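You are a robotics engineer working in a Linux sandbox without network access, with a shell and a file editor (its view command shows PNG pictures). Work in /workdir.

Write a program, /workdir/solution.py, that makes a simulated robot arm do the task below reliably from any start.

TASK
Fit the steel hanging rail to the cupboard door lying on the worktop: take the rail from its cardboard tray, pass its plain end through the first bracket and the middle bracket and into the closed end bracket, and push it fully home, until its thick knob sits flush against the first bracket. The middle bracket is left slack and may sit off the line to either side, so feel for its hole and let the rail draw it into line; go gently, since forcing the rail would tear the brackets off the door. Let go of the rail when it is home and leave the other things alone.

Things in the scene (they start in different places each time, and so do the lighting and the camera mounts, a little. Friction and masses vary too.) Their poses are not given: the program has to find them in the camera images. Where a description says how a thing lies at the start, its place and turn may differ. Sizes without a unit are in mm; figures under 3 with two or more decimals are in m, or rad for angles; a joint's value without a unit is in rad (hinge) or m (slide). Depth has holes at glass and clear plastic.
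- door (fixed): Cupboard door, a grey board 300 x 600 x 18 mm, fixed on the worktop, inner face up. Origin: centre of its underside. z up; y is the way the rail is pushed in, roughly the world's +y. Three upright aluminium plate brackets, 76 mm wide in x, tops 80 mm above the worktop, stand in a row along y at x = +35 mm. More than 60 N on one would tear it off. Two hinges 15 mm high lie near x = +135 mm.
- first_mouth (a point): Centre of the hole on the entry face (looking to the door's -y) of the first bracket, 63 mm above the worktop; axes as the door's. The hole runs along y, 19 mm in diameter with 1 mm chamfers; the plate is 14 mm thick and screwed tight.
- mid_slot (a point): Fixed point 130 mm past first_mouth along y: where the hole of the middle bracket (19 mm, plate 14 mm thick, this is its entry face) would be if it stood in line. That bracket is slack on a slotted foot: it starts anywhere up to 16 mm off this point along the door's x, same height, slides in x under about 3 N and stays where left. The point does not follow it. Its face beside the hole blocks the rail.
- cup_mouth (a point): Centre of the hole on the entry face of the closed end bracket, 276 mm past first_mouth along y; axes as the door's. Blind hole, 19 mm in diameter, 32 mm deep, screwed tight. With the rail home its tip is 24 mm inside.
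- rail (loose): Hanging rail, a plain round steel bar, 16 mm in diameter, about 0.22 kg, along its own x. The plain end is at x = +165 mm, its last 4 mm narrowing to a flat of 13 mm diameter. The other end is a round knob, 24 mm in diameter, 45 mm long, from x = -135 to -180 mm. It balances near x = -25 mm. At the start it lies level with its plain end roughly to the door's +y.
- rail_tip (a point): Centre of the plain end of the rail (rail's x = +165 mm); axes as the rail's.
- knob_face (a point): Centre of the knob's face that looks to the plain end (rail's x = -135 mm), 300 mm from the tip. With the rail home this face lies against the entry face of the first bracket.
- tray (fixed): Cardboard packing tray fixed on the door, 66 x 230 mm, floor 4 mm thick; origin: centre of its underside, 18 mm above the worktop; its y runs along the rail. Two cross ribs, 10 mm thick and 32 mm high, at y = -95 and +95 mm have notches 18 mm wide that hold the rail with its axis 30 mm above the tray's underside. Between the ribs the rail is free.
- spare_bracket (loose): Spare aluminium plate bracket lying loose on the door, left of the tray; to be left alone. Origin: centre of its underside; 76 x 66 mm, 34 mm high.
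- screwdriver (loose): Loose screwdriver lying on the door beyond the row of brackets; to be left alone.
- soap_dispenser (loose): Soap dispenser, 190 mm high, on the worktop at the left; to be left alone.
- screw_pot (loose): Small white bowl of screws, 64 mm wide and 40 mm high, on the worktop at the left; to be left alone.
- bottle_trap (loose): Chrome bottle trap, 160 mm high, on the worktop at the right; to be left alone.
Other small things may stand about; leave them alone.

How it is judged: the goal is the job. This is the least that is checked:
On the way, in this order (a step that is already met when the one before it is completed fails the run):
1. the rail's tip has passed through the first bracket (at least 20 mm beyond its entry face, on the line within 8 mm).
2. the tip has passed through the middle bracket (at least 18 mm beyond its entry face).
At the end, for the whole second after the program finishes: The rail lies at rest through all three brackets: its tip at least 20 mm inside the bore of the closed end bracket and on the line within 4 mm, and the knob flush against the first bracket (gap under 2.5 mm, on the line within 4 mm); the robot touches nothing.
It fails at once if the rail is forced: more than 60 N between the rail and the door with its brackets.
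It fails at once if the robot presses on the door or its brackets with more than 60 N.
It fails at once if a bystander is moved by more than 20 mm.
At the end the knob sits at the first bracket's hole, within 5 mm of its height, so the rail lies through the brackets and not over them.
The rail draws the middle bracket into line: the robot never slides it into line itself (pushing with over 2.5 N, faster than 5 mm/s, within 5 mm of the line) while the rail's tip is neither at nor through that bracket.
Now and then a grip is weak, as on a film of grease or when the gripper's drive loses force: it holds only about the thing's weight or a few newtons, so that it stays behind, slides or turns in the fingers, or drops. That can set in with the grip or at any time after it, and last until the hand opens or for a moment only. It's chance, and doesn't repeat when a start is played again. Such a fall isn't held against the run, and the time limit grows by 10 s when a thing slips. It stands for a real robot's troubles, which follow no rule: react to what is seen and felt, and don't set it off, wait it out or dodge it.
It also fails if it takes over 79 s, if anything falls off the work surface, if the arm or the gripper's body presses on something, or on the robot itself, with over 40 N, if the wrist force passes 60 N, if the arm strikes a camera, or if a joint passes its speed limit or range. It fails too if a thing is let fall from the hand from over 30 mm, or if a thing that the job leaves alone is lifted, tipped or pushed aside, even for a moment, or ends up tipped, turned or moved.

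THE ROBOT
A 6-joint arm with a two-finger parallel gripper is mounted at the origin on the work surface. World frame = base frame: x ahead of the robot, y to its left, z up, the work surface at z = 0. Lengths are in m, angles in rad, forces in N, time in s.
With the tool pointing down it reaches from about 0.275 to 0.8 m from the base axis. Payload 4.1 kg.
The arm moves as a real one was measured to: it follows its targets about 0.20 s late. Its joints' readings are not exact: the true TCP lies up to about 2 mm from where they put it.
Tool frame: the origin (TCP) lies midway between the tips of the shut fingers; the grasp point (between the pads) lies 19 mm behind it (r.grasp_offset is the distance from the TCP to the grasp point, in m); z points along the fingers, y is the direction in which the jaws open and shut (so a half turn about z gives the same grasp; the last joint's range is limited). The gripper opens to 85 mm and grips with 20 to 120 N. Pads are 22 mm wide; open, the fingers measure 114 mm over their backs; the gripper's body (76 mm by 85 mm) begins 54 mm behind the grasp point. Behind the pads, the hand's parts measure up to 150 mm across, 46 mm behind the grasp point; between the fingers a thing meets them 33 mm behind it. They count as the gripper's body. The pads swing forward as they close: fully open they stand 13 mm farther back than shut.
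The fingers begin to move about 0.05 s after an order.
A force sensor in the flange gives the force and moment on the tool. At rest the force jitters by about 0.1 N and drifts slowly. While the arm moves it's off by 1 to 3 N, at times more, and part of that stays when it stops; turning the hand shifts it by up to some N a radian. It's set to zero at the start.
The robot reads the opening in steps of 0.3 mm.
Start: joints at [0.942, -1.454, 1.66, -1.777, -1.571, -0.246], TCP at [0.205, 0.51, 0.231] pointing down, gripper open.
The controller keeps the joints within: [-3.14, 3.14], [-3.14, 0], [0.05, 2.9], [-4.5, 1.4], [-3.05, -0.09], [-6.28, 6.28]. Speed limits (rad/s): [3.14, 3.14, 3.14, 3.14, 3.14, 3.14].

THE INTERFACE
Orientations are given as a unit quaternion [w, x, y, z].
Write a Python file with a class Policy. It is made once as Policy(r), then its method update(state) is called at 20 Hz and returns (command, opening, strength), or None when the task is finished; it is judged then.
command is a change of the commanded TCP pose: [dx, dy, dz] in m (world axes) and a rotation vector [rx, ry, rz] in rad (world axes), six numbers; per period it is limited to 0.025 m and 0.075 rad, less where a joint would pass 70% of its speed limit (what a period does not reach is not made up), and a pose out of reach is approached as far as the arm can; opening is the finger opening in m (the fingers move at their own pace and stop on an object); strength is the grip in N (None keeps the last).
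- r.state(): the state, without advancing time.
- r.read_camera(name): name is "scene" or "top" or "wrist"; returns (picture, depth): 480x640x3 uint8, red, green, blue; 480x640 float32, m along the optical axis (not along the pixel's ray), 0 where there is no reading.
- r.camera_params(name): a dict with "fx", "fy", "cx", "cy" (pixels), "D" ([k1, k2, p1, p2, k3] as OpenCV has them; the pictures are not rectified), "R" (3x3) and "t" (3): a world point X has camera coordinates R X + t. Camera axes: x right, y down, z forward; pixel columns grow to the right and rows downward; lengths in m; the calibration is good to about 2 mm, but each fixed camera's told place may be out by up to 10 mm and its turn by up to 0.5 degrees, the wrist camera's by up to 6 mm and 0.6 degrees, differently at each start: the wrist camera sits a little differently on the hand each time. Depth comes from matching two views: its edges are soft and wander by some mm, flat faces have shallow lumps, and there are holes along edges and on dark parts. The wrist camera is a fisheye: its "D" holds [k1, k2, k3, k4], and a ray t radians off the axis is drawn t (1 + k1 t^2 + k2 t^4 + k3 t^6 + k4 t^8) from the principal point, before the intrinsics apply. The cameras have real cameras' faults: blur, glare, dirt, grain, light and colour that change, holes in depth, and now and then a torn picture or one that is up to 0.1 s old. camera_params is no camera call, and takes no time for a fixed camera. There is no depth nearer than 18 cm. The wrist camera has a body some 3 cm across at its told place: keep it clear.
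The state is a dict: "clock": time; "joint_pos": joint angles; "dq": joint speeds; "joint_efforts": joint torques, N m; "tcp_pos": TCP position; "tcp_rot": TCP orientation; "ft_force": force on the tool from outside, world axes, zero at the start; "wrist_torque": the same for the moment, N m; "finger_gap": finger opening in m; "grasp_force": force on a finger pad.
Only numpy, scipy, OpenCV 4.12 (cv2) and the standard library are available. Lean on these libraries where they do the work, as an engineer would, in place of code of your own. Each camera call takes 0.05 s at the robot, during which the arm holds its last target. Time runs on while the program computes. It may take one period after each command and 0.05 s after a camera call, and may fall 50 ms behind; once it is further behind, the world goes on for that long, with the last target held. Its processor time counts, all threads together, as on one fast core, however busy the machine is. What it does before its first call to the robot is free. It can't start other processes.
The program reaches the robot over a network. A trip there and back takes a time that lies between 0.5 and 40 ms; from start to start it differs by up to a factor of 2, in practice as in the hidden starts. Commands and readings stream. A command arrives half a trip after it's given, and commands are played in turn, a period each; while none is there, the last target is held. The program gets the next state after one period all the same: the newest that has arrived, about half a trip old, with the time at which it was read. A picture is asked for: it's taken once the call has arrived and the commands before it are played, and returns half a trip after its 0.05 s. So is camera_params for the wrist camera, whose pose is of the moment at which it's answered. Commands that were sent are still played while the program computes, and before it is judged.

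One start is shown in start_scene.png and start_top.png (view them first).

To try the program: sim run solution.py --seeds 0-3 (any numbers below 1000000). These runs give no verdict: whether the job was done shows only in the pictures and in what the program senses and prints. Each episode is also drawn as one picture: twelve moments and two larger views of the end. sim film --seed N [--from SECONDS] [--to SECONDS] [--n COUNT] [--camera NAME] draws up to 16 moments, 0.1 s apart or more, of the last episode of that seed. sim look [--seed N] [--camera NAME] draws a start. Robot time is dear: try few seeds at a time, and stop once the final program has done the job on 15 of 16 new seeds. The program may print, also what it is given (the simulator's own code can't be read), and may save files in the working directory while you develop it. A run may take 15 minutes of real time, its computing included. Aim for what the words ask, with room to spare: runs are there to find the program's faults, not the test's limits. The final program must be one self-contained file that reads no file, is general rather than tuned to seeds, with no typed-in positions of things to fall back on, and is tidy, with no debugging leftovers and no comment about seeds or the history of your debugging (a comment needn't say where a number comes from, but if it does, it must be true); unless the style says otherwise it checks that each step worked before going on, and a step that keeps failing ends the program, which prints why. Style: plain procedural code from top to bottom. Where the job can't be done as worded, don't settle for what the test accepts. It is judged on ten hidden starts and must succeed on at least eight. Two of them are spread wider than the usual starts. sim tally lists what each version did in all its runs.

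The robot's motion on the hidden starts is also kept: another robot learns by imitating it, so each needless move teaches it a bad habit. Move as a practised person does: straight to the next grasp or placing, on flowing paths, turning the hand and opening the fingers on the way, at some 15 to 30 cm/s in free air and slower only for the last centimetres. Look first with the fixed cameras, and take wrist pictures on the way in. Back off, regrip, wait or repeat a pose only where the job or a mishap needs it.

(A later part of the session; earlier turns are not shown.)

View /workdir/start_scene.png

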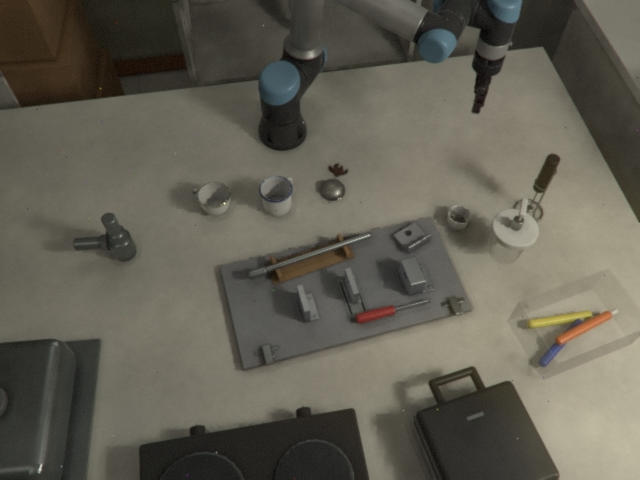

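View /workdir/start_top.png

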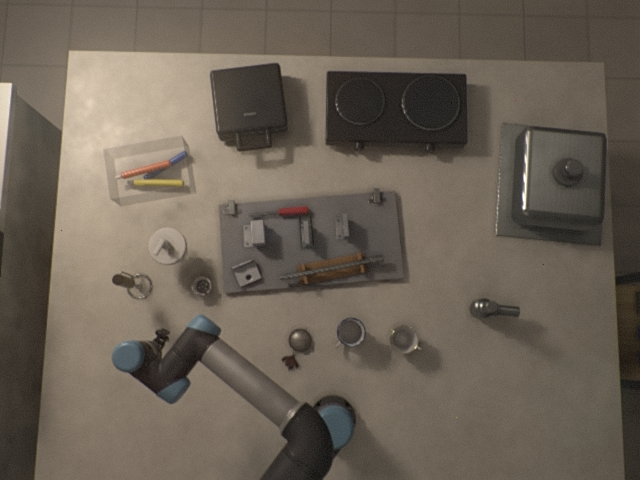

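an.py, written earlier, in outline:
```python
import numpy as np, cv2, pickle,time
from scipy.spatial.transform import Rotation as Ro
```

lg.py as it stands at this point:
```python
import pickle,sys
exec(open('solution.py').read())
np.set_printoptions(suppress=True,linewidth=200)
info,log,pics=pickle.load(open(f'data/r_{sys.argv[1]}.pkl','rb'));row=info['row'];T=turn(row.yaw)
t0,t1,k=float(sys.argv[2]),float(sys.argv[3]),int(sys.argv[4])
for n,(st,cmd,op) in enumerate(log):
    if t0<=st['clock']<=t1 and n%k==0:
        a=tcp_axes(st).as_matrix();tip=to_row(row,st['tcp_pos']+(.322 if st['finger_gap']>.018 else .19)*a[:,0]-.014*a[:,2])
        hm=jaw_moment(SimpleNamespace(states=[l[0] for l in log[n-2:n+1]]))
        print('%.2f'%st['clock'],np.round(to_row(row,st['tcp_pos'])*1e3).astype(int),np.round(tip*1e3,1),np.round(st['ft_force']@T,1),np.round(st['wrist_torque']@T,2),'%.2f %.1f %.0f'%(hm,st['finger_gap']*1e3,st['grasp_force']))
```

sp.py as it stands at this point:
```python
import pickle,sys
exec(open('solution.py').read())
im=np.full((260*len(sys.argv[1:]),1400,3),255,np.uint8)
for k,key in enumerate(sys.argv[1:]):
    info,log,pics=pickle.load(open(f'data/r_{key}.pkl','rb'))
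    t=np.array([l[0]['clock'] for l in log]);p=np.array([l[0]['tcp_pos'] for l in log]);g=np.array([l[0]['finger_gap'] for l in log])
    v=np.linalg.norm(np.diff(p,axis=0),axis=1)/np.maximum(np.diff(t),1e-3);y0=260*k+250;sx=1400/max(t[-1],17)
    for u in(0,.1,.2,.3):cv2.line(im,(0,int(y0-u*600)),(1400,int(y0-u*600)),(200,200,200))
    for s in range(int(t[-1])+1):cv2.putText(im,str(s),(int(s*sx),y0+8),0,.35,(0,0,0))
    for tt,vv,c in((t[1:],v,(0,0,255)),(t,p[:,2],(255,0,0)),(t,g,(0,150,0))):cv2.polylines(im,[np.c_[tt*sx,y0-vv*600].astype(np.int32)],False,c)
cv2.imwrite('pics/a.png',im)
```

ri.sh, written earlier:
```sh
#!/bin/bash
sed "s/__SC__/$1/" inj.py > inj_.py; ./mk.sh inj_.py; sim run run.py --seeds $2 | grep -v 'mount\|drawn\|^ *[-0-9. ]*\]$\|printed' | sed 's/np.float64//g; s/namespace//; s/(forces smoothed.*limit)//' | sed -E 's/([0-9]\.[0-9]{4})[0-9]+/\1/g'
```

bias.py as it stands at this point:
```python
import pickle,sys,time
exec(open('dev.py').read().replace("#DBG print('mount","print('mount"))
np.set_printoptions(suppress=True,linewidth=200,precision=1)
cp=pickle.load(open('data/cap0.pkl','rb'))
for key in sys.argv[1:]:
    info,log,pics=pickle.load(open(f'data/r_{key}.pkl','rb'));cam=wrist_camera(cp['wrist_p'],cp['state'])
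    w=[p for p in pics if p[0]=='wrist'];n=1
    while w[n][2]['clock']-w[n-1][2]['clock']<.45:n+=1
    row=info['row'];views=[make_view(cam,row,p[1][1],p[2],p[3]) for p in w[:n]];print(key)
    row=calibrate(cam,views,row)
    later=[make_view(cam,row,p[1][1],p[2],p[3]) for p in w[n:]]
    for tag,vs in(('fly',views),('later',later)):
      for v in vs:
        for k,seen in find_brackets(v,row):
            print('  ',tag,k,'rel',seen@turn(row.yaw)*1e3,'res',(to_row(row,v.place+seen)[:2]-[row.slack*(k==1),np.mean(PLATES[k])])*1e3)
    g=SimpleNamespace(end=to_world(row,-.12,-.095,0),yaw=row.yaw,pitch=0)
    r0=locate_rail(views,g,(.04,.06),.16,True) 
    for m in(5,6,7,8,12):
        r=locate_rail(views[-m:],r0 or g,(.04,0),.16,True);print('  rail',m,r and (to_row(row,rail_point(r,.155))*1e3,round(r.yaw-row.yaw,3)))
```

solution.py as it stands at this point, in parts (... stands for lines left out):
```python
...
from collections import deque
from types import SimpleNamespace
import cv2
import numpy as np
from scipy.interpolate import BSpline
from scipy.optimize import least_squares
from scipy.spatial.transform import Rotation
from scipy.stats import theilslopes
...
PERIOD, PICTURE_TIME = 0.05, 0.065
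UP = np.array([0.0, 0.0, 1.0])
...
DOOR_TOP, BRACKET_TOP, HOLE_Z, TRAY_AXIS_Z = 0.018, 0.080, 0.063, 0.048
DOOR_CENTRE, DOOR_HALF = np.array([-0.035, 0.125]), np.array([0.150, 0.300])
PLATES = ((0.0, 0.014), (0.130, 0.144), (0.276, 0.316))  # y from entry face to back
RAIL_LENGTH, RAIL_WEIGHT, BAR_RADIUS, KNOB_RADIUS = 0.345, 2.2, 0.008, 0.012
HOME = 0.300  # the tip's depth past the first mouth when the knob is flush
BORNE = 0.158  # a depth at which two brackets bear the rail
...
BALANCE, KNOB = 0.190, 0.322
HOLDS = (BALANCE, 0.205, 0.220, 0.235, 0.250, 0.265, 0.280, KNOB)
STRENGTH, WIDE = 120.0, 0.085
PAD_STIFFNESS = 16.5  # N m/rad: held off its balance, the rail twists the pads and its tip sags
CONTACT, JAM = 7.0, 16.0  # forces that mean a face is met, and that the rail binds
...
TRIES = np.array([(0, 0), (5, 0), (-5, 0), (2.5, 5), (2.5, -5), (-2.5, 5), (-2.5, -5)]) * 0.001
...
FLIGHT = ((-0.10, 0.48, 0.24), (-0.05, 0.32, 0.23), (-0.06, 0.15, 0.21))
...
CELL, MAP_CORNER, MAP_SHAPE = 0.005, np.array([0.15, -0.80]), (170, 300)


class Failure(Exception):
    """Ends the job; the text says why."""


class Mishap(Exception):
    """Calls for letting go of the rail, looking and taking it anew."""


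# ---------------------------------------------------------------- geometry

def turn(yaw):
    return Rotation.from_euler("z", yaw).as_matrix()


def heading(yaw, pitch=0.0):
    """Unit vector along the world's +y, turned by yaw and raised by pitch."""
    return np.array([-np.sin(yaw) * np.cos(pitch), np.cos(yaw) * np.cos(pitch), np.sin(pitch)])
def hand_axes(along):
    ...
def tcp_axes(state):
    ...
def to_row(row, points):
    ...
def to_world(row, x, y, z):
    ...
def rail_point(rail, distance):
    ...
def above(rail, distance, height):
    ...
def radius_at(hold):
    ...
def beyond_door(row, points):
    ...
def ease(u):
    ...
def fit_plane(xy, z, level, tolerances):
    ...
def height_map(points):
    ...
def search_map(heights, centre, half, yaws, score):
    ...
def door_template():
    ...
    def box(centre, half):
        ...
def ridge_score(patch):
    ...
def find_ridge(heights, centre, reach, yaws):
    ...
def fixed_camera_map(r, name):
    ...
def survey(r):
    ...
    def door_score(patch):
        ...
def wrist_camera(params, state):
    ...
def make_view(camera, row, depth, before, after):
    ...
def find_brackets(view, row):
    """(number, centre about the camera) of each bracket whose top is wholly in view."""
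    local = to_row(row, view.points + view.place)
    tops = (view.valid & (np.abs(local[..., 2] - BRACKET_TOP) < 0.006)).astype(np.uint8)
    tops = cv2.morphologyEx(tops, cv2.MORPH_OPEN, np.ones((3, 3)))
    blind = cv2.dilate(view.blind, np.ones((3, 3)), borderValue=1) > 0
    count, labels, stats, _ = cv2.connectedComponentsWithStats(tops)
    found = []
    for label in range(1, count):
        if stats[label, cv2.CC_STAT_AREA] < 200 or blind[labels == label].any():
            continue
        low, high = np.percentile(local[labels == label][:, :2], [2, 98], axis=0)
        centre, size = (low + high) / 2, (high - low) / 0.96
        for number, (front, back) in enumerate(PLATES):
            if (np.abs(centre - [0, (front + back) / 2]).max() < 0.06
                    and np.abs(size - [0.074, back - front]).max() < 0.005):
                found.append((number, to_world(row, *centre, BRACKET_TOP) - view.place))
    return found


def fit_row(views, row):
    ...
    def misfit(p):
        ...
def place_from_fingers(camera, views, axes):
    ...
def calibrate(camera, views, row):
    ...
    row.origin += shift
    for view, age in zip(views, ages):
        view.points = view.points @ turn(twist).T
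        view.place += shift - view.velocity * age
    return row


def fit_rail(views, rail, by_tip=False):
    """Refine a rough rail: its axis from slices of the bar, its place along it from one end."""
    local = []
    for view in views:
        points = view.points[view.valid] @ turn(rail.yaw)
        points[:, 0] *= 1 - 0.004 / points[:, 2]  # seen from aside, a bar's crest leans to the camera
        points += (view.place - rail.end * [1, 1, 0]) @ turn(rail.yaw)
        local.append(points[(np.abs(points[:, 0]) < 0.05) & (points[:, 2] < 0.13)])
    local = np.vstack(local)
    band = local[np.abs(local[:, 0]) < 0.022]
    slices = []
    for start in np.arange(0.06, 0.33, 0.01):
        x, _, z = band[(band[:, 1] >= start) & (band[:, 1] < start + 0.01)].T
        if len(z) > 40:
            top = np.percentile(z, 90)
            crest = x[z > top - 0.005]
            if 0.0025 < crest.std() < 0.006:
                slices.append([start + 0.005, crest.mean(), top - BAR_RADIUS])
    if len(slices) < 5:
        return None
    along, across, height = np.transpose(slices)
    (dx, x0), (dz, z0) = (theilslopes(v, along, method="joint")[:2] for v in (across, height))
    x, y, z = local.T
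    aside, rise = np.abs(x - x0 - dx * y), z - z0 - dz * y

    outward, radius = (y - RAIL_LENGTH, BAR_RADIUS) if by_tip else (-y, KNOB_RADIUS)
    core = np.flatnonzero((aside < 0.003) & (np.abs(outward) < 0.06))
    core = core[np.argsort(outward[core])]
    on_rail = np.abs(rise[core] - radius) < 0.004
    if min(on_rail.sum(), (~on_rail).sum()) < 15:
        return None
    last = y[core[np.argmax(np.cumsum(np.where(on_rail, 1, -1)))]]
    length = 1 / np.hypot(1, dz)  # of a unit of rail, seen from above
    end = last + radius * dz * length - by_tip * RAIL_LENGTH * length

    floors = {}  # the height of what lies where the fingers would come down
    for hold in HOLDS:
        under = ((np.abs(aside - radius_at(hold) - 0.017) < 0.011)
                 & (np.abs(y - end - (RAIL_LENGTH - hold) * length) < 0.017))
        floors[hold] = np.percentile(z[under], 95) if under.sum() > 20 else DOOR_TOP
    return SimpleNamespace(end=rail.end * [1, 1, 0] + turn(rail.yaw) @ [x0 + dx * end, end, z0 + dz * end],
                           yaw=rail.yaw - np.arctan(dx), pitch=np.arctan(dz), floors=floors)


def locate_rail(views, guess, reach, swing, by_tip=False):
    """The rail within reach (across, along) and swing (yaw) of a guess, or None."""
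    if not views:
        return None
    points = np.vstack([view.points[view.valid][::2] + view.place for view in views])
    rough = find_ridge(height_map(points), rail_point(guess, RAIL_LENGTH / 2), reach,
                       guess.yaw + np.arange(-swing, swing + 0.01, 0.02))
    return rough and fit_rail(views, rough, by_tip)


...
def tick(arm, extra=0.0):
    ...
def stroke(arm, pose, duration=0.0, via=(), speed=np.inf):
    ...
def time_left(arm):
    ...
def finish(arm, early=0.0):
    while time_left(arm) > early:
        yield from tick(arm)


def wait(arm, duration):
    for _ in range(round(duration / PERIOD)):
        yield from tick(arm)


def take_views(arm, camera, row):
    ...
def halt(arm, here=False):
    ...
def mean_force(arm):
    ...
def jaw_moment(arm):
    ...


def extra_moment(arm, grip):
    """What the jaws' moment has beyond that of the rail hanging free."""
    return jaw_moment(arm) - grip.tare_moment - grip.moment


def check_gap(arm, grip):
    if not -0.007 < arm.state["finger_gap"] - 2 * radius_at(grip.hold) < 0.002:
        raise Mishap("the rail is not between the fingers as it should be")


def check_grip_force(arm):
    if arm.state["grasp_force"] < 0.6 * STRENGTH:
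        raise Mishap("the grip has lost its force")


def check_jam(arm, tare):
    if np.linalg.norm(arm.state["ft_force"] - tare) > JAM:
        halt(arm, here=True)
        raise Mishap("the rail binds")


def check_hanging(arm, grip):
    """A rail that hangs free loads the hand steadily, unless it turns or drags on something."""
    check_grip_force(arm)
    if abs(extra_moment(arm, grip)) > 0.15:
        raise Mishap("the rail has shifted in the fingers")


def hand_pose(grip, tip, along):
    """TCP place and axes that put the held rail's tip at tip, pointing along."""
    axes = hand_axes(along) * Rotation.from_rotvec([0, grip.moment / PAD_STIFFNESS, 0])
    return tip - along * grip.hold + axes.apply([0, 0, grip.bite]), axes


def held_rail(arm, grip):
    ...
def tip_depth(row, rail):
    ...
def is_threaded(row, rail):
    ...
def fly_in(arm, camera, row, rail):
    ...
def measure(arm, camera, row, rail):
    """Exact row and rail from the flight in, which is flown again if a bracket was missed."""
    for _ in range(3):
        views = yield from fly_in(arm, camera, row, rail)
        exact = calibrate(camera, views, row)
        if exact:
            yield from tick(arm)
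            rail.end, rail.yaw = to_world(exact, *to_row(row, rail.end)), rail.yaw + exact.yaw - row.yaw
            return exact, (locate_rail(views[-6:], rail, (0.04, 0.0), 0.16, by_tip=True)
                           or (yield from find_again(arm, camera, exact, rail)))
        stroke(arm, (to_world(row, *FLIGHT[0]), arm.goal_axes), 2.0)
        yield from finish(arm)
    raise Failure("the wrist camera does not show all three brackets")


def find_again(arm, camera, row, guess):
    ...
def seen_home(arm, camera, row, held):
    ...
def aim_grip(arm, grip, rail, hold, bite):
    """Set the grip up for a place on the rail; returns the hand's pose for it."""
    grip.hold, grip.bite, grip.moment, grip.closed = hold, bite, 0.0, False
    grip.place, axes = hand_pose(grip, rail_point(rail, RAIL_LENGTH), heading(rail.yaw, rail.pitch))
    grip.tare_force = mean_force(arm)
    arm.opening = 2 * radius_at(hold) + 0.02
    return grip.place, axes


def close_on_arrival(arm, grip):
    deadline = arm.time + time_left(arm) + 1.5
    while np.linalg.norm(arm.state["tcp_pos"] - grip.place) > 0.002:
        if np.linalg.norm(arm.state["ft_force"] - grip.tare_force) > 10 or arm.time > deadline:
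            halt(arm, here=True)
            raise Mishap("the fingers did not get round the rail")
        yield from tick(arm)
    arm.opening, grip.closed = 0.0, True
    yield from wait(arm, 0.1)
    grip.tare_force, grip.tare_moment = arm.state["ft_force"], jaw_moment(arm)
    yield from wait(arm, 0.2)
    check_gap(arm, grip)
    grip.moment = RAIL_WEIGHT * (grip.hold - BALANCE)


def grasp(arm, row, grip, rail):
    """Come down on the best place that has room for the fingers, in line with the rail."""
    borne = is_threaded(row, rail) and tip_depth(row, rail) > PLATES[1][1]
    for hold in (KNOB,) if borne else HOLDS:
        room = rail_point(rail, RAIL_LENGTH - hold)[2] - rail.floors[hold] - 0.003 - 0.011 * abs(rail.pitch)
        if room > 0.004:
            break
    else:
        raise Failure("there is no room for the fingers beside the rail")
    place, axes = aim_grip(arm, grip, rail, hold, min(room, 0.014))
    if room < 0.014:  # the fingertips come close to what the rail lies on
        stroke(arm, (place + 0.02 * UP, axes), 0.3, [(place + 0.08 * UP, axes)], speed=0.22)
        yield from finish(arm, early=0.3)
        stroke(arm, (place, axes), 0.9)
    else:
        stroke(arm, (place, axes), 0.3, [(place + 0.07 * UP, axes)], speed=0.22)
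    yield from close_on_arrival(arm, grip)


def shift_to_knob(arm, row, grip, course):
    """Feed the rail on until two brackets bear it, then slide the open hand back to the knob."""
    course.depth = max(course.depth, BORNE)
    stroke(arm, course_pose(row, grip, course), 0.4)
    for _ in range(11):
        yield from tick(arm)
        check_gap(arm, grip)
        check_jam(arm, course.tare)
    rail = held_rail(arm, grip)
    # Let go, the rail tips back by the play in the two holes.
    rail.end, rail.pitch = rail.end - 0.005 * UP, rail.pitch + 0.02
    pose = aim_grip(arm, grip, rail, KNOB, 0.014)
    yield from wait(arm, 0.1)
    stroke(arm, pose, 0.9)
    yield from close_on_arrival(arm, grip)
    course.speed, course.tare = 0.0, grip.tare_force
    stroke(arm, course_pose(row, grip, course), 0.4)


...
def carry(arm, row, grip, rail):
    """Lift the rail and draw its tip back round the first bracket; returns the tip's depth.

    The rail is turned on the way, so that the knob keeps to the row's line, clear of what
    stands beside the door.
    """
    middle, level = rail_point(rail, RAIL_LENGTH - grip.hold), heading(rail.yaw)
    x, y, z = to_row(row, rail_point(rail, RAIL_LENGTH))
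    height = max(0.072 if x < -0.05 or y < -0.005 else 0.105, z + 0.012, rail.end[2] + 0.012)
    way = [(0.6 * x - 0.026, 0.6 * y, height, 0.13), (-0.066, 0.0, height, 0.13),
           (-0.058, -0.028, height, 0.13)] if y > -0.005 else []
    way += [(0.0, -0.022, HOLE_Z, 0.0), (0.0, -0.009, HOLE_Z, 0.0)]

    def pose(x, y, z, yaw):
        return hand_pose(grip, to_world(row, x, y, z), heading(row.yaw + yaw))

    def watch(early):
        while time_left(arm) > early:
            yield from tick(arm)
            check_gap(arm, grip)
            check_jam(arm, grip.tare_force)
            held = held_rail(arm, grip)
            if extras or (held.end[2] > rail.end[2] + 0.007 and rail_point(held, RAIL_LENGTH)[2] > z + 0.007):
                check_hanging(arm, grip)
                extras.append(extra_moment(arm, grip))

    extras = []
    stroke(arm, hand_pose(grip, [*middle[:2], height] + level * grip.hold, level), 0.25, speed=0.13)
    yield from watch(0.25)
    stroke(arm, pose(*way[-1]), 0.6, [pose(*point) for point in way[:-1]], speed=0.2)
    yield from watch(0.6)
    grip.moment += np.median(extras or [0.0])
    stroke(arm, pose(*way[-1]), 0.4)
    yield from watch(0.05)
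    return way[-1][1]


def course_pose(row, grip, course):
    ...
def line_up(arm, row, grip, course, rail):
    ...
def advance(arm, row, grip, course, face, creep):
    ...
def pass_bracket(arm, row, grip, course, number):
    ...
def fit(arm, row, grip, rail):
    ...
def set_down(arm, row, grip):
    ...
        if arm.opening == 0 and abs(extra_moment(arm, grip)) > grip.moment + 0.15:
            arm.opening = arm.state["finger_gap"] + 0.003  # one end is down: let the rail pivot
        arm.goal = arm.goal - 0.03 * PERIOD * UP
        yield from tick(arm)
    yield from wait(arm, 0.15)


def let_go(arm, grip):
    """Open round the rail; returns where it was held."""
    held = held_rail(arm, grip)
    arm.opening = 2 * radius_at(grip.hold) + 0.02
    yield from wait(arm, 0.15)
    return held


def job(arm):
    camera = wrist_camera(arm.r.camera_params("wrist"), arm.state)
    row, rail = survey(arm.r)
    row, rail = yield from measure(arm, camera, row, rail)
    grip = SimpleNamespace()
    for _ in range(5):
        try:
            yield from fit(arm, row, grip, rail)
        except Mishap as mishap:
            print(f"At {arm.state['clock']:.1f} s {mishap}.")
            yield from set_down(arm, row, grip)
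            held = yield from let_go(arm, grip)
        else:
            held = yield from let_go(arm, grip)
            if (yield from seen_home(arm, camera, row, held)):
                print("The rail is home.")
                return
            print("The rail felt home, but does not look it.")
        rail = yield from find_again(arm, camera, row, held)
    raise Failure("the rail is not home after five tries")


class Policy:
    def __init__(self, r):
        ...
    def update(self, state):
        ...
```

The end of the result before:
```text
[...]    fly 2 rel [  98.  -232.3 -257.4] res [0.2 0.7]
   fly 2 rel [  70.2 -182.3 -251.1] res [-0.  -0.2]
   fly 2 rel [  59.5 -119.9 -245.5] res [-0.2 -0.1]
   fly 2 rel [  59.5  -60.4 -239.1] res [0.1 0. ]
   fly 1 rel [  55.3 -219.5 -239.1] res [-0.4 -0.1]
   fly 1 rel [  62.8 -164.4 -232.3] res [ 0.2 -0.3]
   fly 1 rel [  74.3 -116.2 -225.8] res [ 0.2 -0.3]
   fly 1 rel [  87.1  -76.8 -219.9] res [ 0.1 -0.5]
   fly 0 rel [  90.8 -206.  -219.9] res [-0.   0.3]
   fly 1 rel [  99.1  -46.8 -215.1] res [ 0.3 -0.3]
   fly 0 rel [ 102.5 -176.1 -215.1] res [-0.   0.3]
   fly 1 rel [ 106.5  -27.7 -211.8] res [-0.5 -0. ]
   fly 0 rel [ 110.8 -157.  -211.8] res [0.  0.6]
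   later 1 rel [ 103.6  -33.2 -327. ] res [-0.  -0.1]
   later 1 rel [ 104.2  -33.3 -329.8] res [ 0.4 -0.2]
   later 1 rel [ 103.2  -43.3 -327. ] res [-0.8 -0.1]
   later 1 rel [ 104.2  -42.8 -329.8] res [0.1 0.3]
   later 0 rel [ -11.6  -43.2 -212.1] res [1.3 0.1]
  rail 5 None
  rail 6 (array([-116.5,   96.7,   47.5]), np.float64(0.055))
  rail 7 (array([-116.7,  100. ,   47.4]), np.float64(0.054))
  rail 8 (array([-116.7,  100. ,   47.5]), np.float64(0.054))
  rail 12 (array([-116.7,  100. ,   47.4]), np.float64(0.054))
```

```bash
cd /workdir; python3 - <<'E'
s=open('dev.py').read()
def rep(a,b):
    global s
    assert a in s,a
    s=s.replace(a,b)
def between(a,b,new):
    global s
    i=s.index(a);j=s.index(b,i) if b else len(s);s=s[:i]+new+s[j:]
rep('def fit_rail(views, rail, by_tip=False):\n    """Refine a rough rail: its axis from slices of the bar, its place along it from one end."""','''def find_end(outward, on_rail):
    """Where points, by their distance outward from an expected end, step off the rail."""
    near = np.flatnonzero(np.abs(outward) < 0.06)
    near = near[np.argsort(outward[near])]
    if min(on_rail[near].sum(), (~on_rail[near]).sum()) < 15:
        return None
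    return outward[near[np.argmax(np.cumsum(np.where(on_rail[near], 1, -1)))]]


def fit_rail(views, rail):
    """Refine a rough rail: its axis from slices of the bar, its place along that from its ends."""''')
between("    outward, radius = (y - RAIL","    floors = {}",'''    length = 1 / np.hypot(1, dz)  # of a unit of rail, seen from above
    crest = aside < 0.003
    knob = find_end(-y[crest], np.abs(rise[crest] - KNOB_RADIUS) < 0.004)
    tip = find_end(y[crest] - RAIL_LENGTH * length, np.abs(rise[crest] - 0.006) < 0.006)
    if knob is None:
        return None
    #DBG print('rail ends',np.round(-knob*1e3,1),tip and np.round(tip*1e3,1))
    end = (tip - knob) / 2 if tip is not None and abs(tip + knob) < 0.008 else -knob
    end += KNOB_RADIUS * dz

''')
rep(", by_tip=False):","):");rep("rough, by_tip)","rough)");rep("locate_rail(views[-6:], rail, (0.04, 0.0), 0.16, by_tip=True)","locate_rail(views[-8:], rail, (0.04, 0.0), 0.16)")
rep('''                found.append((number, to_world(row, *centre, BRACKET_TOP) - view.place))
''','''                eye = to_row(row, view.place)
                lean = 0.002 * (centre[0] - eye[0]) / (eye[2] - BRACKET_TOP)  # depth wears the far edge away
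                found.append((number, to_world(row, centre[0] + lean, centre[1], BRACKET_TOP) - view.place))
''')
open('dev.py','w').write(s)
s=open('bias.py').read()
s=s.replace('''"print('mount"))''','''"print('mount").replace("#DBG print('rail ends","print('rail ends"))''').replace(",True)",")").replace("in(5,6,7,8,12)","in(6,8,12)").replace("print('  ',tag","tag=='later' and k==0 and print('  ',tag")
s+='''    hi=[v for v in later if v.place[2]>.38]
    for v in hi:
        r=fit_rail([v],r0);print('  hi',r and (to_row(row,rail_point(r,.155))*1e3,round(r.yaw-row.yaw,3)))
'''
open('bias.py','w').write(s)
E
python3 bias.py 4298 38241 60156 29852
```

```text
4298
mount [0.  8.5 7.2] [ 1.7  0.7 -0.2] ages [-0. -0. -0.  0.  0.  0. -0. -0.  0. -0.]
   later 0 rel [ -14.4  -34.  -211.6] res [ 0.2 -0.4]
rail ends 16.4 9.9
rail ends 3.2 0.4
  rail 6 (array([-124.4,   40.1,   47.4]), np.float64(-0.032))
rail ends 3.2 -0.4
  rail 8 (array([-124.5,   39.7,   47.3]), np.float64(-0.031))
rail ends 3.2 -3.2
  rail 12 (array([-124.6,   38.3,   47.3]), np.float64(-0.03))
38241
mount [-4.1 -1.5  6.4] [ 6.6  4.3 -1.7] ages [ 0.  0.  0.  0.  0.  0. -0. -0.  0. -0.]
   later 0 rel [ 107.4 -121.4 -333.2] res [0.4 0.3]
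   later 0 rel [ 105.6 -121.9 -334.8] res [-1.3  0.3]
   later 0 rel [ -18.9  -44.1 -215.9] res [-1.   0.7]
rail ends 21.1 22.2
rail ends 1.5 None
  rail 6 (array([-123.2,   58.2,   47.7]), np.float64(-0.038))
rail ends 1.5 2.5
  rail 8 (array([-123.2,   58.7,   47.6]), np.float64(-0.037))
rail ends 1.5 0.6
  rail 12 (array([-123.3,   57.8,   47.6]), np.float64(-0.037))
rail ends 6.2 None
  hi (array([-122.5,   62.9,   47.6]), np.float64(-0.041))
rail ends 4.3 None
  hi (array([-122.5,   61.1,   47.7]), np.float64(-0.043))
60156
mount [0.4 5.3 5.5] [ 4.8  5.4 -1.4] ages [-0.  0.  0. -0.  0.  0. -0.  0.  0. -0.]
   later 0 rel [ 109.   -72.8 -330.2] res [0.4 0.2]
   later 0 rel [ 109.2  -73.  -333.1] res [0.5 0.1]
   later 0 rel [ -19.2  -45.3 -214.8] res [-0.1 -0.2]
rail ends 9.6 10.0
rail ends -0.2 -2.4
  rail 6 (array([-123.4,    8. ,   47.6]), np.float64(0.081))
rail ends -0.2 0.0
  rail 8 (array([-123.6,    9.2,   47.6]), np.float64(0.081))
rail ends -0.2 0.2
  rail 12 (array([-123.7,    9.3,   47.6]), np.float64(0.081))
rail ends -1.6 None
  hi (array([-122.2,    7.9,   47.3]), np.float64(0.079))
rail ends -5.1 None
  hi (array([-122.1,    4.3,   47.4]), np.float64(0.081))
29852
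mount [-6.4  4.7  2.6] [ 5.5 -2.2 -0.2] ages [ 0.  0.  0.  0.  0.  0.  0. -0. -0.]
   later 0 rel [ -11.7  -43.2 -212.1] res [ 0.1 -0.3]
rail ends 23.6 19.9
rail ends 2.0 -0.4
  rail 6 (array([-117.7,  102.7,   47.4]), np.float64(0.054))
rail ends 1.8 -1.9
  rail 8 (array([-117.7,  101.9,   47.4]), np.float64(0.052))
rail ends 1.8 -1.9
  rail 12 (array([-117.7,  101.9,   47.4]), np.float64(0.052))
rail ends 2.7 None
  hi (array([-116.4,  104.7,   47.4]), np.float64(0.06))
rail ends 0.8 None
  hi (array([-115.6,  102.8,   47.4]), np.float64(0.061))
rail ends -0.5 None
  hi (array([-116.6,  101.5,   47.4]), np.float64(0.056))
rail ends -1.7 None
  hi (array([-116.3,  100.3,   47.3]), np.float64(0.056))
```

```bash
cd /workdir; python3 - <<'E'
s=open('dev.py').read()
def rep(a,b):
    global s
    assert a in s,a
    s=s.replace(a,b)
def between(a,b,new):
    global s
    i=s.index(a);j=s.index(b,i) if b else len(s);s=s[:i]+new+s[j:]
between("def find_end","def fit_rail","")
rep("its place along that from its ends","its place along that from the knob's end")
between("    length = 1 / np.hypot(1, dz)","    floors = {}",'''    crest = np.flatnonzero((aside < 0.003) & (np.abs(y) < 0.06))
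    crest = crest[np.argsort(-y[crest])]
    on_knob = np.abs(rise[crest] - KNOB_RADIUS) < 0.004
    if min(on_knob.sum(), (~on_knob).sum()) < 15:
        return None
    end = y[crest[np.argmax(np.cumsum(np.where(on_knob, 1, -1)))]] + KNOB_RADIUS * dz

''')
rep("(RAIL_LENGTH - hold) * length)","(RAIL_LENGTH - hold) / np.hypot(1, dz))")
rep('''taking it anew."""
''','''taking it anew."""


class WeakGrip(Mishap):
    """The fingers no longer press as ordered."""
''')
rep('raise Mishap("the grip has lost','raise WeakGrip("the grip has lost')
rep('''def check_jam(arm, tare):
    if np.linalg.norm(arm.state["ft_force"] - tare) > JAM:''','''def check_jam(arm, tare, limit=JAM):
    if np.linalg.norm(arm.state["ft_force"] - tare) > limit:''')
rep('''def check_hanging(arm, grip):
    """A rail that hangs free loads the hand steadily, unless it turns or drags on something."""
    check_grip_force(arm)
    if abs(extra_moment(arm, grip)) > 0.15:
        raise Mishap("the rail has shifted in the fingers")


''','')
between("            check_gap(arm, grip)\n            check_jam(arm, grip.tare_force)","\n    extras = []",'''            check_gap(arm, grip)
            check_grip_force(arm)
            check_jam(arm, grip.tare_force, JAM if extras else 2 * JAM)
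            held = held_rail(arm, grip)
            if extras or (held.end[2] > rail.end[2] + 0.007 and rail_point(held, RAIL_LENGTH)[2] > z + 0.007):
                extras.append(extra_moment(arm, grip))  # steady, while the rail hangs free
                if abs(extras[-1]) > 0.15:
                    raise Mishap("the rail has turned in the fingers or drags on something")
''')
rep('''        yield from tick(arm)
        check_jam(arm, course.tare)


def advance''','''        yield from tick(arm)
        check_jam(arm, course.tare, 2 * JAM)


def advance''')
rep('''    grip.hold, grip.bite, grip.moment, grip.closed = hold, bite, 0.0, False
    grip.place, axes = hand''','''    grip.rail, grip.hold, grip.bite, grip.moment, grip.closed = rail, hold, bite, 0.0, False
    grip.place, grip.axes = hand''')
rep("    return grip.place, axes\n","    return grip.place, grip.axes\n")
rep('''    if room < 0.014:  # the fingertips''','''    if np.linalg.norm(place - arm.goal) < 0.02:
        stroke(arm, (place, axes), 0.1, speed=0.03)
    elif room < 0.014:  # the fingertips''')
rep('''    rail.end, rail.pitch = rail.end - 0.005 * UP, rail.pitch + 0.02
''','''    rail.end, rail.pitch = rail.end - 0.005 * UP, rail.pitch + 0.02
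    rail.floors = {KNOB: DOOR_TOP}
''')
rep('''def let_go''','''def put_back(arm, grip):
    """Undo the short move made since the fingers closed."""
    halt(arm)
    stroke(arm, (grip.place, grip.axes), 0.1, speed=0.03)
    while time_left(arm) > 0:
        yield from tick(arm)
        if np.linalg.norm(arm.state["ft_force"] - grip.tare_force) > CONTACT:
            halt(arm, here=True)
    yield from wait(arm, 0.1)


def let_go''')
rep('''            yield from set_down(arm, row, grip)
            held =''','''            if isinstance(mishap, WeakGrip) and np.linalg.norm(arm.place - grip.place) < 0.025:
                yield from put_back(arm, grip)
                yield from let_go(arm, grip)
                rail = grip.rail
                continue
            yield from set_down(arm, row, grip)
            held =''')
rep("for _ in range(5):","for _ in range(6):");rep("after five tries","after six tries")
rep("    for _ in range(11):\n","    for _ in range(10):\n")
open('dev.py','w').write(s)
E
./ri.sh "{}" 10-17 | grep -v 'hold 0.19\|True t='
```

```text
seed 10: ran (18.37 s, 0.17 s of it while the program computed)
  peaks : {'wrist_N': 13.15, 'joint_speed': 0.28}
    row (origin=array([ 0.6361  , -0.0285,  0.        ]), yaw=(-0.1061), slack=(-0.0077)) 2 2 2 21 1 1 10 10 0 0
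    grasp t=4.7 [-0.1107 -0.1215  0.0473] yaw 0.083 pitch 0.0001
     face 0.300 False t=15.9 depth 0.2985 M 0.290 [0. 0.]
    final ((0.3010), (0.2984), array([-0.0001,  0.0060 ,  0.0612  ]), (-0.0010), (0.0011))
    The rail is home.
    key 14911
seed 11: ran (18.48 s, 0.2 s of it while the program computed)
  peaks : {'wrist_N': 12.66, 'joint_speed': 0.19}
    row (origin=array([ 0.5966, -0.1584,  0.        ]), yaw=(-0.1432), slack=(-0.0068)) 2 2 21 1 1 10 10 10 0
    grasp t=4.7 [-0.1482 -0.0599  0.0477] yaw -0.089 pitch -0.0001
     face 0.300 False t=16.0 depth 0.2966 M 0.290 [-0.  0.]
    final ((0.3007), (0.2965), array([-0.0008,  0.0058,  0.0615]), (0.0081), (0.0017))
    The rail is home.
    key 48108
seed 12: ran (22.25 s, 0.47 s of it while the program computed)
  peaks : {'wrist_N': 13.18, 'joint_speed': 0.2}
    row (origin=array([0.5656, 0.0065, 0.        ]), yaw=(0.1315), slack=(-0.0020)) 2 2 2 1 1 10 10 0 0
    grasp t=4.5 [-0.1402 -0.0829  0.0474] yaw -0.047 pitch 0.0002
    At 6.3 s the grip has lost its force.
    grasp t=7.1 [-0.1402 -0.0829  0.0474] yaw -0.047 pitch 0.0002
    At 7.6 s the grip has lost its force.
    grasp t=8.3 [-0.1402 -0.0829  0.0474] yaw -0.047 pitch 0.0002
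    At 8.8 s the grip has lost its force.
    grasp t=9.6 [-0.1402 -0.0829  0.0474] yaw -0.047 pitch 0.0002
     face 0.300 False t=19.7 depth 0.2998 M 0.290 [0. 0.]
    final ((0.3025), (0.2997), array([0.0002, 0.0075, 0.0614]), (0.0007), (-0.0035))
    The rail is home.
    key 32492
seed 13: ran (18.8 s, 0.2 s of it while the program computed)
  peaks : {'wrist_N': 11.53, 'joint_speed': 0.19}
    row (origin=array([ 0.6809, -0.1333,  0.        ]), yaw=(0.0480), slack=(-0.0012)) 2 2 21 1 1 10 10 0 0 0
    grasp t=5.0 [-0.1459 -0.0949  0.0476] yaw -0.111 pitch -0.0003
     face 0.300 False t=16.3 depth 0.2986 M 0.290 [0. 0.]
    final ((0.3012), (0.2985), array([-0.0001,  0.0062,  0.0617]), (0.0033), (-0.0067))
    The rail is home.
    key 47167
seed 14: ran (18.43 s, 0.28 s of it while the program computed)
  peaks : {'wrist_N': 11.81, 'joint_speed': 0.23}
    row (origin=array([ 0.6209, -0.1312,  0.        ]), yaw=(0.1266), slack=(-0.0081)) 2 2 21 1 1 10 10 0 0 0
    grasp t=4.8 [-0.1267 -0.1328  0.0472] yaw 0.045 pitch 0.0014
     face 0.300 False t=15.9 depth 0.2986 M 0.290 [0. 0.]
    final ((0.2997), (0.2986), array([-2.9280e-05,  4.7716e-03,  6.1241e-02]), (-0.0101), (0.0021))
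    The rail is home.
    key 18570
seed 15: ran (18.22 s, 0.19 s of it while the program computed)
  peaks : {'wrist_N': 13.5, 'joint_speed': 0.23}
    row (origin=array([ 0.5455, -0.0689,  0.        ]), yaw=(-0.1386), slack=(0.0056)) 2 2 2 21 1 10 10 0 0 0
    grasp t=4.5 [-0.1292 -0.12    0.0473] yaw -0.037 pitch 0.0001
     face 0.300 False t=15.8 depth 0.2992 M 0.290 [0. 0.]
    final ((0.2993), (0.2991), array([0.0020, 0.0043, 0.0611]), (0.0079), (-0.0005))
    The rail is home.
    key 46036
seed 16: ran (18.35 s, 0.2 s of it while the program computed)
  peaks : {'wrist_N': 15.02, 'joint_speed': 0.2}
    row (origin=array([ 0.6250, -0.1421,  0.        ]), yaw=(0.1192), slack=(0.0144)) 2 2 21 1 1 10 10 0 0
    grasp t=4.5 [-0.1348 -0.0862  0.0475] yaw -0.106 pitch -0.0004
     face 0.300 False t=15.9 depth 0.2976 M 0.290 [0. 0.]
    final ((0.3000), (0.2975), array([0.0002, 0.0050, 0.0614]), (-0.0042), (0.0007))
    The rail is home.
    key 44988
seed 17: ran (17.77 s, 0.17 s of it while the program computed)
  peaks : {'wrist_N': 14.52, 'joint_speed': 0.2}
    row (origin=array([ 0.6009 , -0.0027,  0.        ]), yaw=(0.0865), slack=(0.0053)) 2 2 2 1 1 10 10 0 0
    grasp t=4.1 [-0.1183 -0.0852  0.0477] yaw 0.028 pitch -0.0003
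     face 0.300 False t=15.3 depth 0.2971 M 0.290 [0. 0.]
    final ((0.3014), (0.2970), array([0.0010, 0.0064, 0.0614]), (0.0030), (-0.0004))
    The rail is home.
    key 51245
8 run
```

```bash
cd /workdir; python3 lg.py 32492 5.9 10.4 2; python3 sp.py 14911 44988 32492; ls -t pics | head -9
```

View /workdir/pics/a.png

```text
5.95 [-133   72   34] [-117.9  393.5   47.9] [-0.1 -0.6  0.1] [0.03 0.   0.02] -0.04 31.3 0
6.05 [-133   72   34] [-124.1  261.7   47.6] [-0.1 -0.3  0.4] [0.02 0.02 0.01] -0.03 16.5 0
6.15 [-133   72   34] [-123.9  261.6   47.8] [-2.5 -0.   8.9] [0.23 0.68 0.01] -0.20 12.2 117
6.25 [-133   72   34] [-123.9  261.6   47.8] [-1.9  0.1  7.2] [0.17 0.51 0.01] -0.20 12.2 117
6.35 [-133   72   35] [-124.2  261.8   48.8] [-0.  -0.7 -2.5] [0.05 0.04 0.02] -0.01 13.9 61
6.45 [-133   72   38] [-124.2  261.8   52.4] [ 0.4 -0.9 -2.5] [0.02 0.   0.02] -0.02 14.2 44
6.55 [-133   72   41] [-124.1  261.7   55.1] [-0.6 -0.7 -1.8] [ 0.04 -0.01  0.04] -0.04 14.2 44
6.65 [-133   72   41] [-124.1  261.7   54.9] [-0.4 -1.  -1.5] [ 0.04 -0.01  0.04] -0.05 14.2 44
6.75 [-133   72   39] [-124.1  261.7   52.8] [ 0.  -0.6 -1. ] [0.04 0.02 0.02] -0.04 14.2 44
6.85 [-133   72   36] [-124.2  261.8   50.3] [ 0.  -0.2 -1.7] [0.03 0.02 0.01] -0.04 14.2 44
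6.95 [-133   72   35] [-124.2  261.8   48.6] [ 0.5 -0.2 -1.9] [0.03 0.03 0.01] -0.03 14.2 44
7.05 [-133   72   34] [-118.   393.6   47.9] [ 0.7 -0.3  0.4] [ 0.02  0.04 -0.01] -0.02 19.1 0
7.15 [-133   72   34] [-117.9  393.6   47.6] [ 0.1 -0.5  0.4] [0.01 0.03 0.01] -0.02 33.9 0
7.25 [-133   72   33] [-117.9  393.5   47.5] [ 0.2 -0.5  0.7] [0.02 0.03 0.  ] -0.02 24.1 0
7.35 [-133   72   34] [-123.9  261.7   47.6] [-1.6  0.4  7.8] [0.21 0.45 0.01] -0.02 12.2 117
7.45 [-133   72   34] [-123.9  261.7   47.7] [-1.3  0.   6.6] [0.19 0.38 0.02] -0.19 12.2 117
7.55 [-133   72   34] [-124.   261.7   48. ] [ 0.8 -0.8 -1.4] [ 0.   -0.04  0.02] -0.14 12.2 117
7.65 [-133   72   36] [-124.3  261.8   50.3] [-0.4 -0.6 -0.9] [0.03 0.01 0.02] -0.03 15.7 7
7.75 [-133   72   40] [-124.   261.7   54.2] [-0.7 -0.4 -0.2] [0.01 0.01 0.03] -0.03 15.7 5
7.85 [-133   72   41] [-124.   261.7   55.4] [-0.4 -0.5  0. ] [0.02 0.02 0.01] -0.01 15.7 5
7.95 [-133   72   40] [-124.   261.7   54.1] [-0.2 -0.6  0.8] [ 0.03 -0.    0.01] -0.02 15.7 5
8.05 [-133   72   38] [-124.   261.7   51.7] [-0.4 -0.6  0.9] [ 0.03 -0.05  0.02] -0.03 15.7 5
8.15 [-133   72   35] [-124.   261.7   49.5] [-0.4 -0.6  0.7] [ 0.03 -0.06  0.02] -0.04 15.7 5
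8.25 [-133   72   34] [-124.   261.7   48.3] [ 0.3 -0.5  0.6] [ 0.02 -0.05  0.01] -0.02 15.7 5
8.35 [-133   72   34] [-117.9  393.6   47.8] [-0.4 -0.6  0.3] [ 0.03 -0.01  0.02] -0.02 27.8 0
8.45 [-133   72   34] [-117.9  393.6   47.6] [-0.1 -0.5  0.1] [ 0.02 -0.01  0.03] -0.04 31.3 0
8.55 [-133   72   33] [-124.1  261.7   47.5] [-0.4 -0.5  0.1] [ 0.03 -0.01  0.03] -0.04 16.5 0
8.65 [-133   72   34] [-123.9  261.7   47.7] [-2.4  0.2  6.8] [0.18 0.55 0.02] -0.16 12.2 117
8.75 [-133   72   34] [-123.9  261.7   47.7] [-1.4  0.1  4.6] [0.12 0.32 0.03] -0.15 12.2 117
8.85 [-133   72   35] [-124.2  261.8   48.7] [-0.6 -0.5 -2.8] [ 0.03 -0.01  0.03] -0.01 13.9 60
8.95 [-133   72   38] [-124.2  261.8   52.4] [-0.5 -0.9 -2. ] [ 0.02 -0.01  0.02] -0.02 14.2 43
9.05 [-133   72   41] [-124.1  261.7   55.1] [-0.  -0.1 -1.5] [ 0.02 -0.01  0.01] -0.02 14.5 43
9.15 [-133   72   41] [-124.1  261.7   54.9] [-0.1 -0.5 -1.8] [0.01 0.01 0.01] -0.00 14.5 43
9.25 [-133   72   39] [-124.2  261.7   52.8] [-0.1 -1.  -1.6] [0.05 0.02 0.04] -0.03 14.5 43
9.35 [-133   72   36] [-124.2  261.7   50.3] [-0.3 -0.5 -1.8] [0.04 0.   0.03] -0.03 14.5 43
9.45 [-133   72   35] [-124.2  261.7   48.6] [-0.3 -0.9 -2.1] [0.05 0.   0.05] -0.03 14.5 43
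9.55 [-133   72   34] [-118.   393.6   47.9] [-0.2 -1.1  0.4] [ 0.05 -0.01  0.04] -0.05 19.1 0
9.65 [-133   72   34] [-117.9  393.6   47.7] [-0.4 -0.6  0.5] [0.04 0.01 0.04] -0.04 33.9 0
9.75 [-133   72   33] [-117.9  393.6   47.5] [-0.3 -0.7  0.4] [0.03 0.01 0.03] -0.04 24.1 0
9.85 [-133   72   34] [-123.9  261.7   47.6] [-2.  -0.1  7.4] [0.23 0.43 0.04] -0.04 12.2 117
9.95 [-133   72   34] [-123.9  261.7   47.7] [-1.9 -0.5  6.4] [0.2  0.35 0.03] -0.20 12.2 117
10.05 [-133   72   34] [-124.   261.7   47.9] [ 0.3 -1.1 -1.6] [ 0.01 -0.07  0.03] -0.15 12.2 117
10.15 [-133   72   36] [-124.3  261.8   50.3] [-0.4 -0.3 -2.8] [ 0.02 -0.    0.01] -0.03 12.2 117
10.25 [-133   72   42] [-124.2  261.6   55.6] [-0.  -0.4 -2.8] [ 0.02 -0.01  0.01] -0.01 12.2 117
10.35 [-132   70   48] [-123.8  260.1   62.3] [-0.5 -0.  -2.4] [ 0.06 -0.01  0.01] -0.02 12.2 117
a.png
film_85_17.png
film_85_16.png
film_85_15.png
film_85_14.png
film_85_13.png
film_85_12.png
film_85_11.png
film_85_10.png
```

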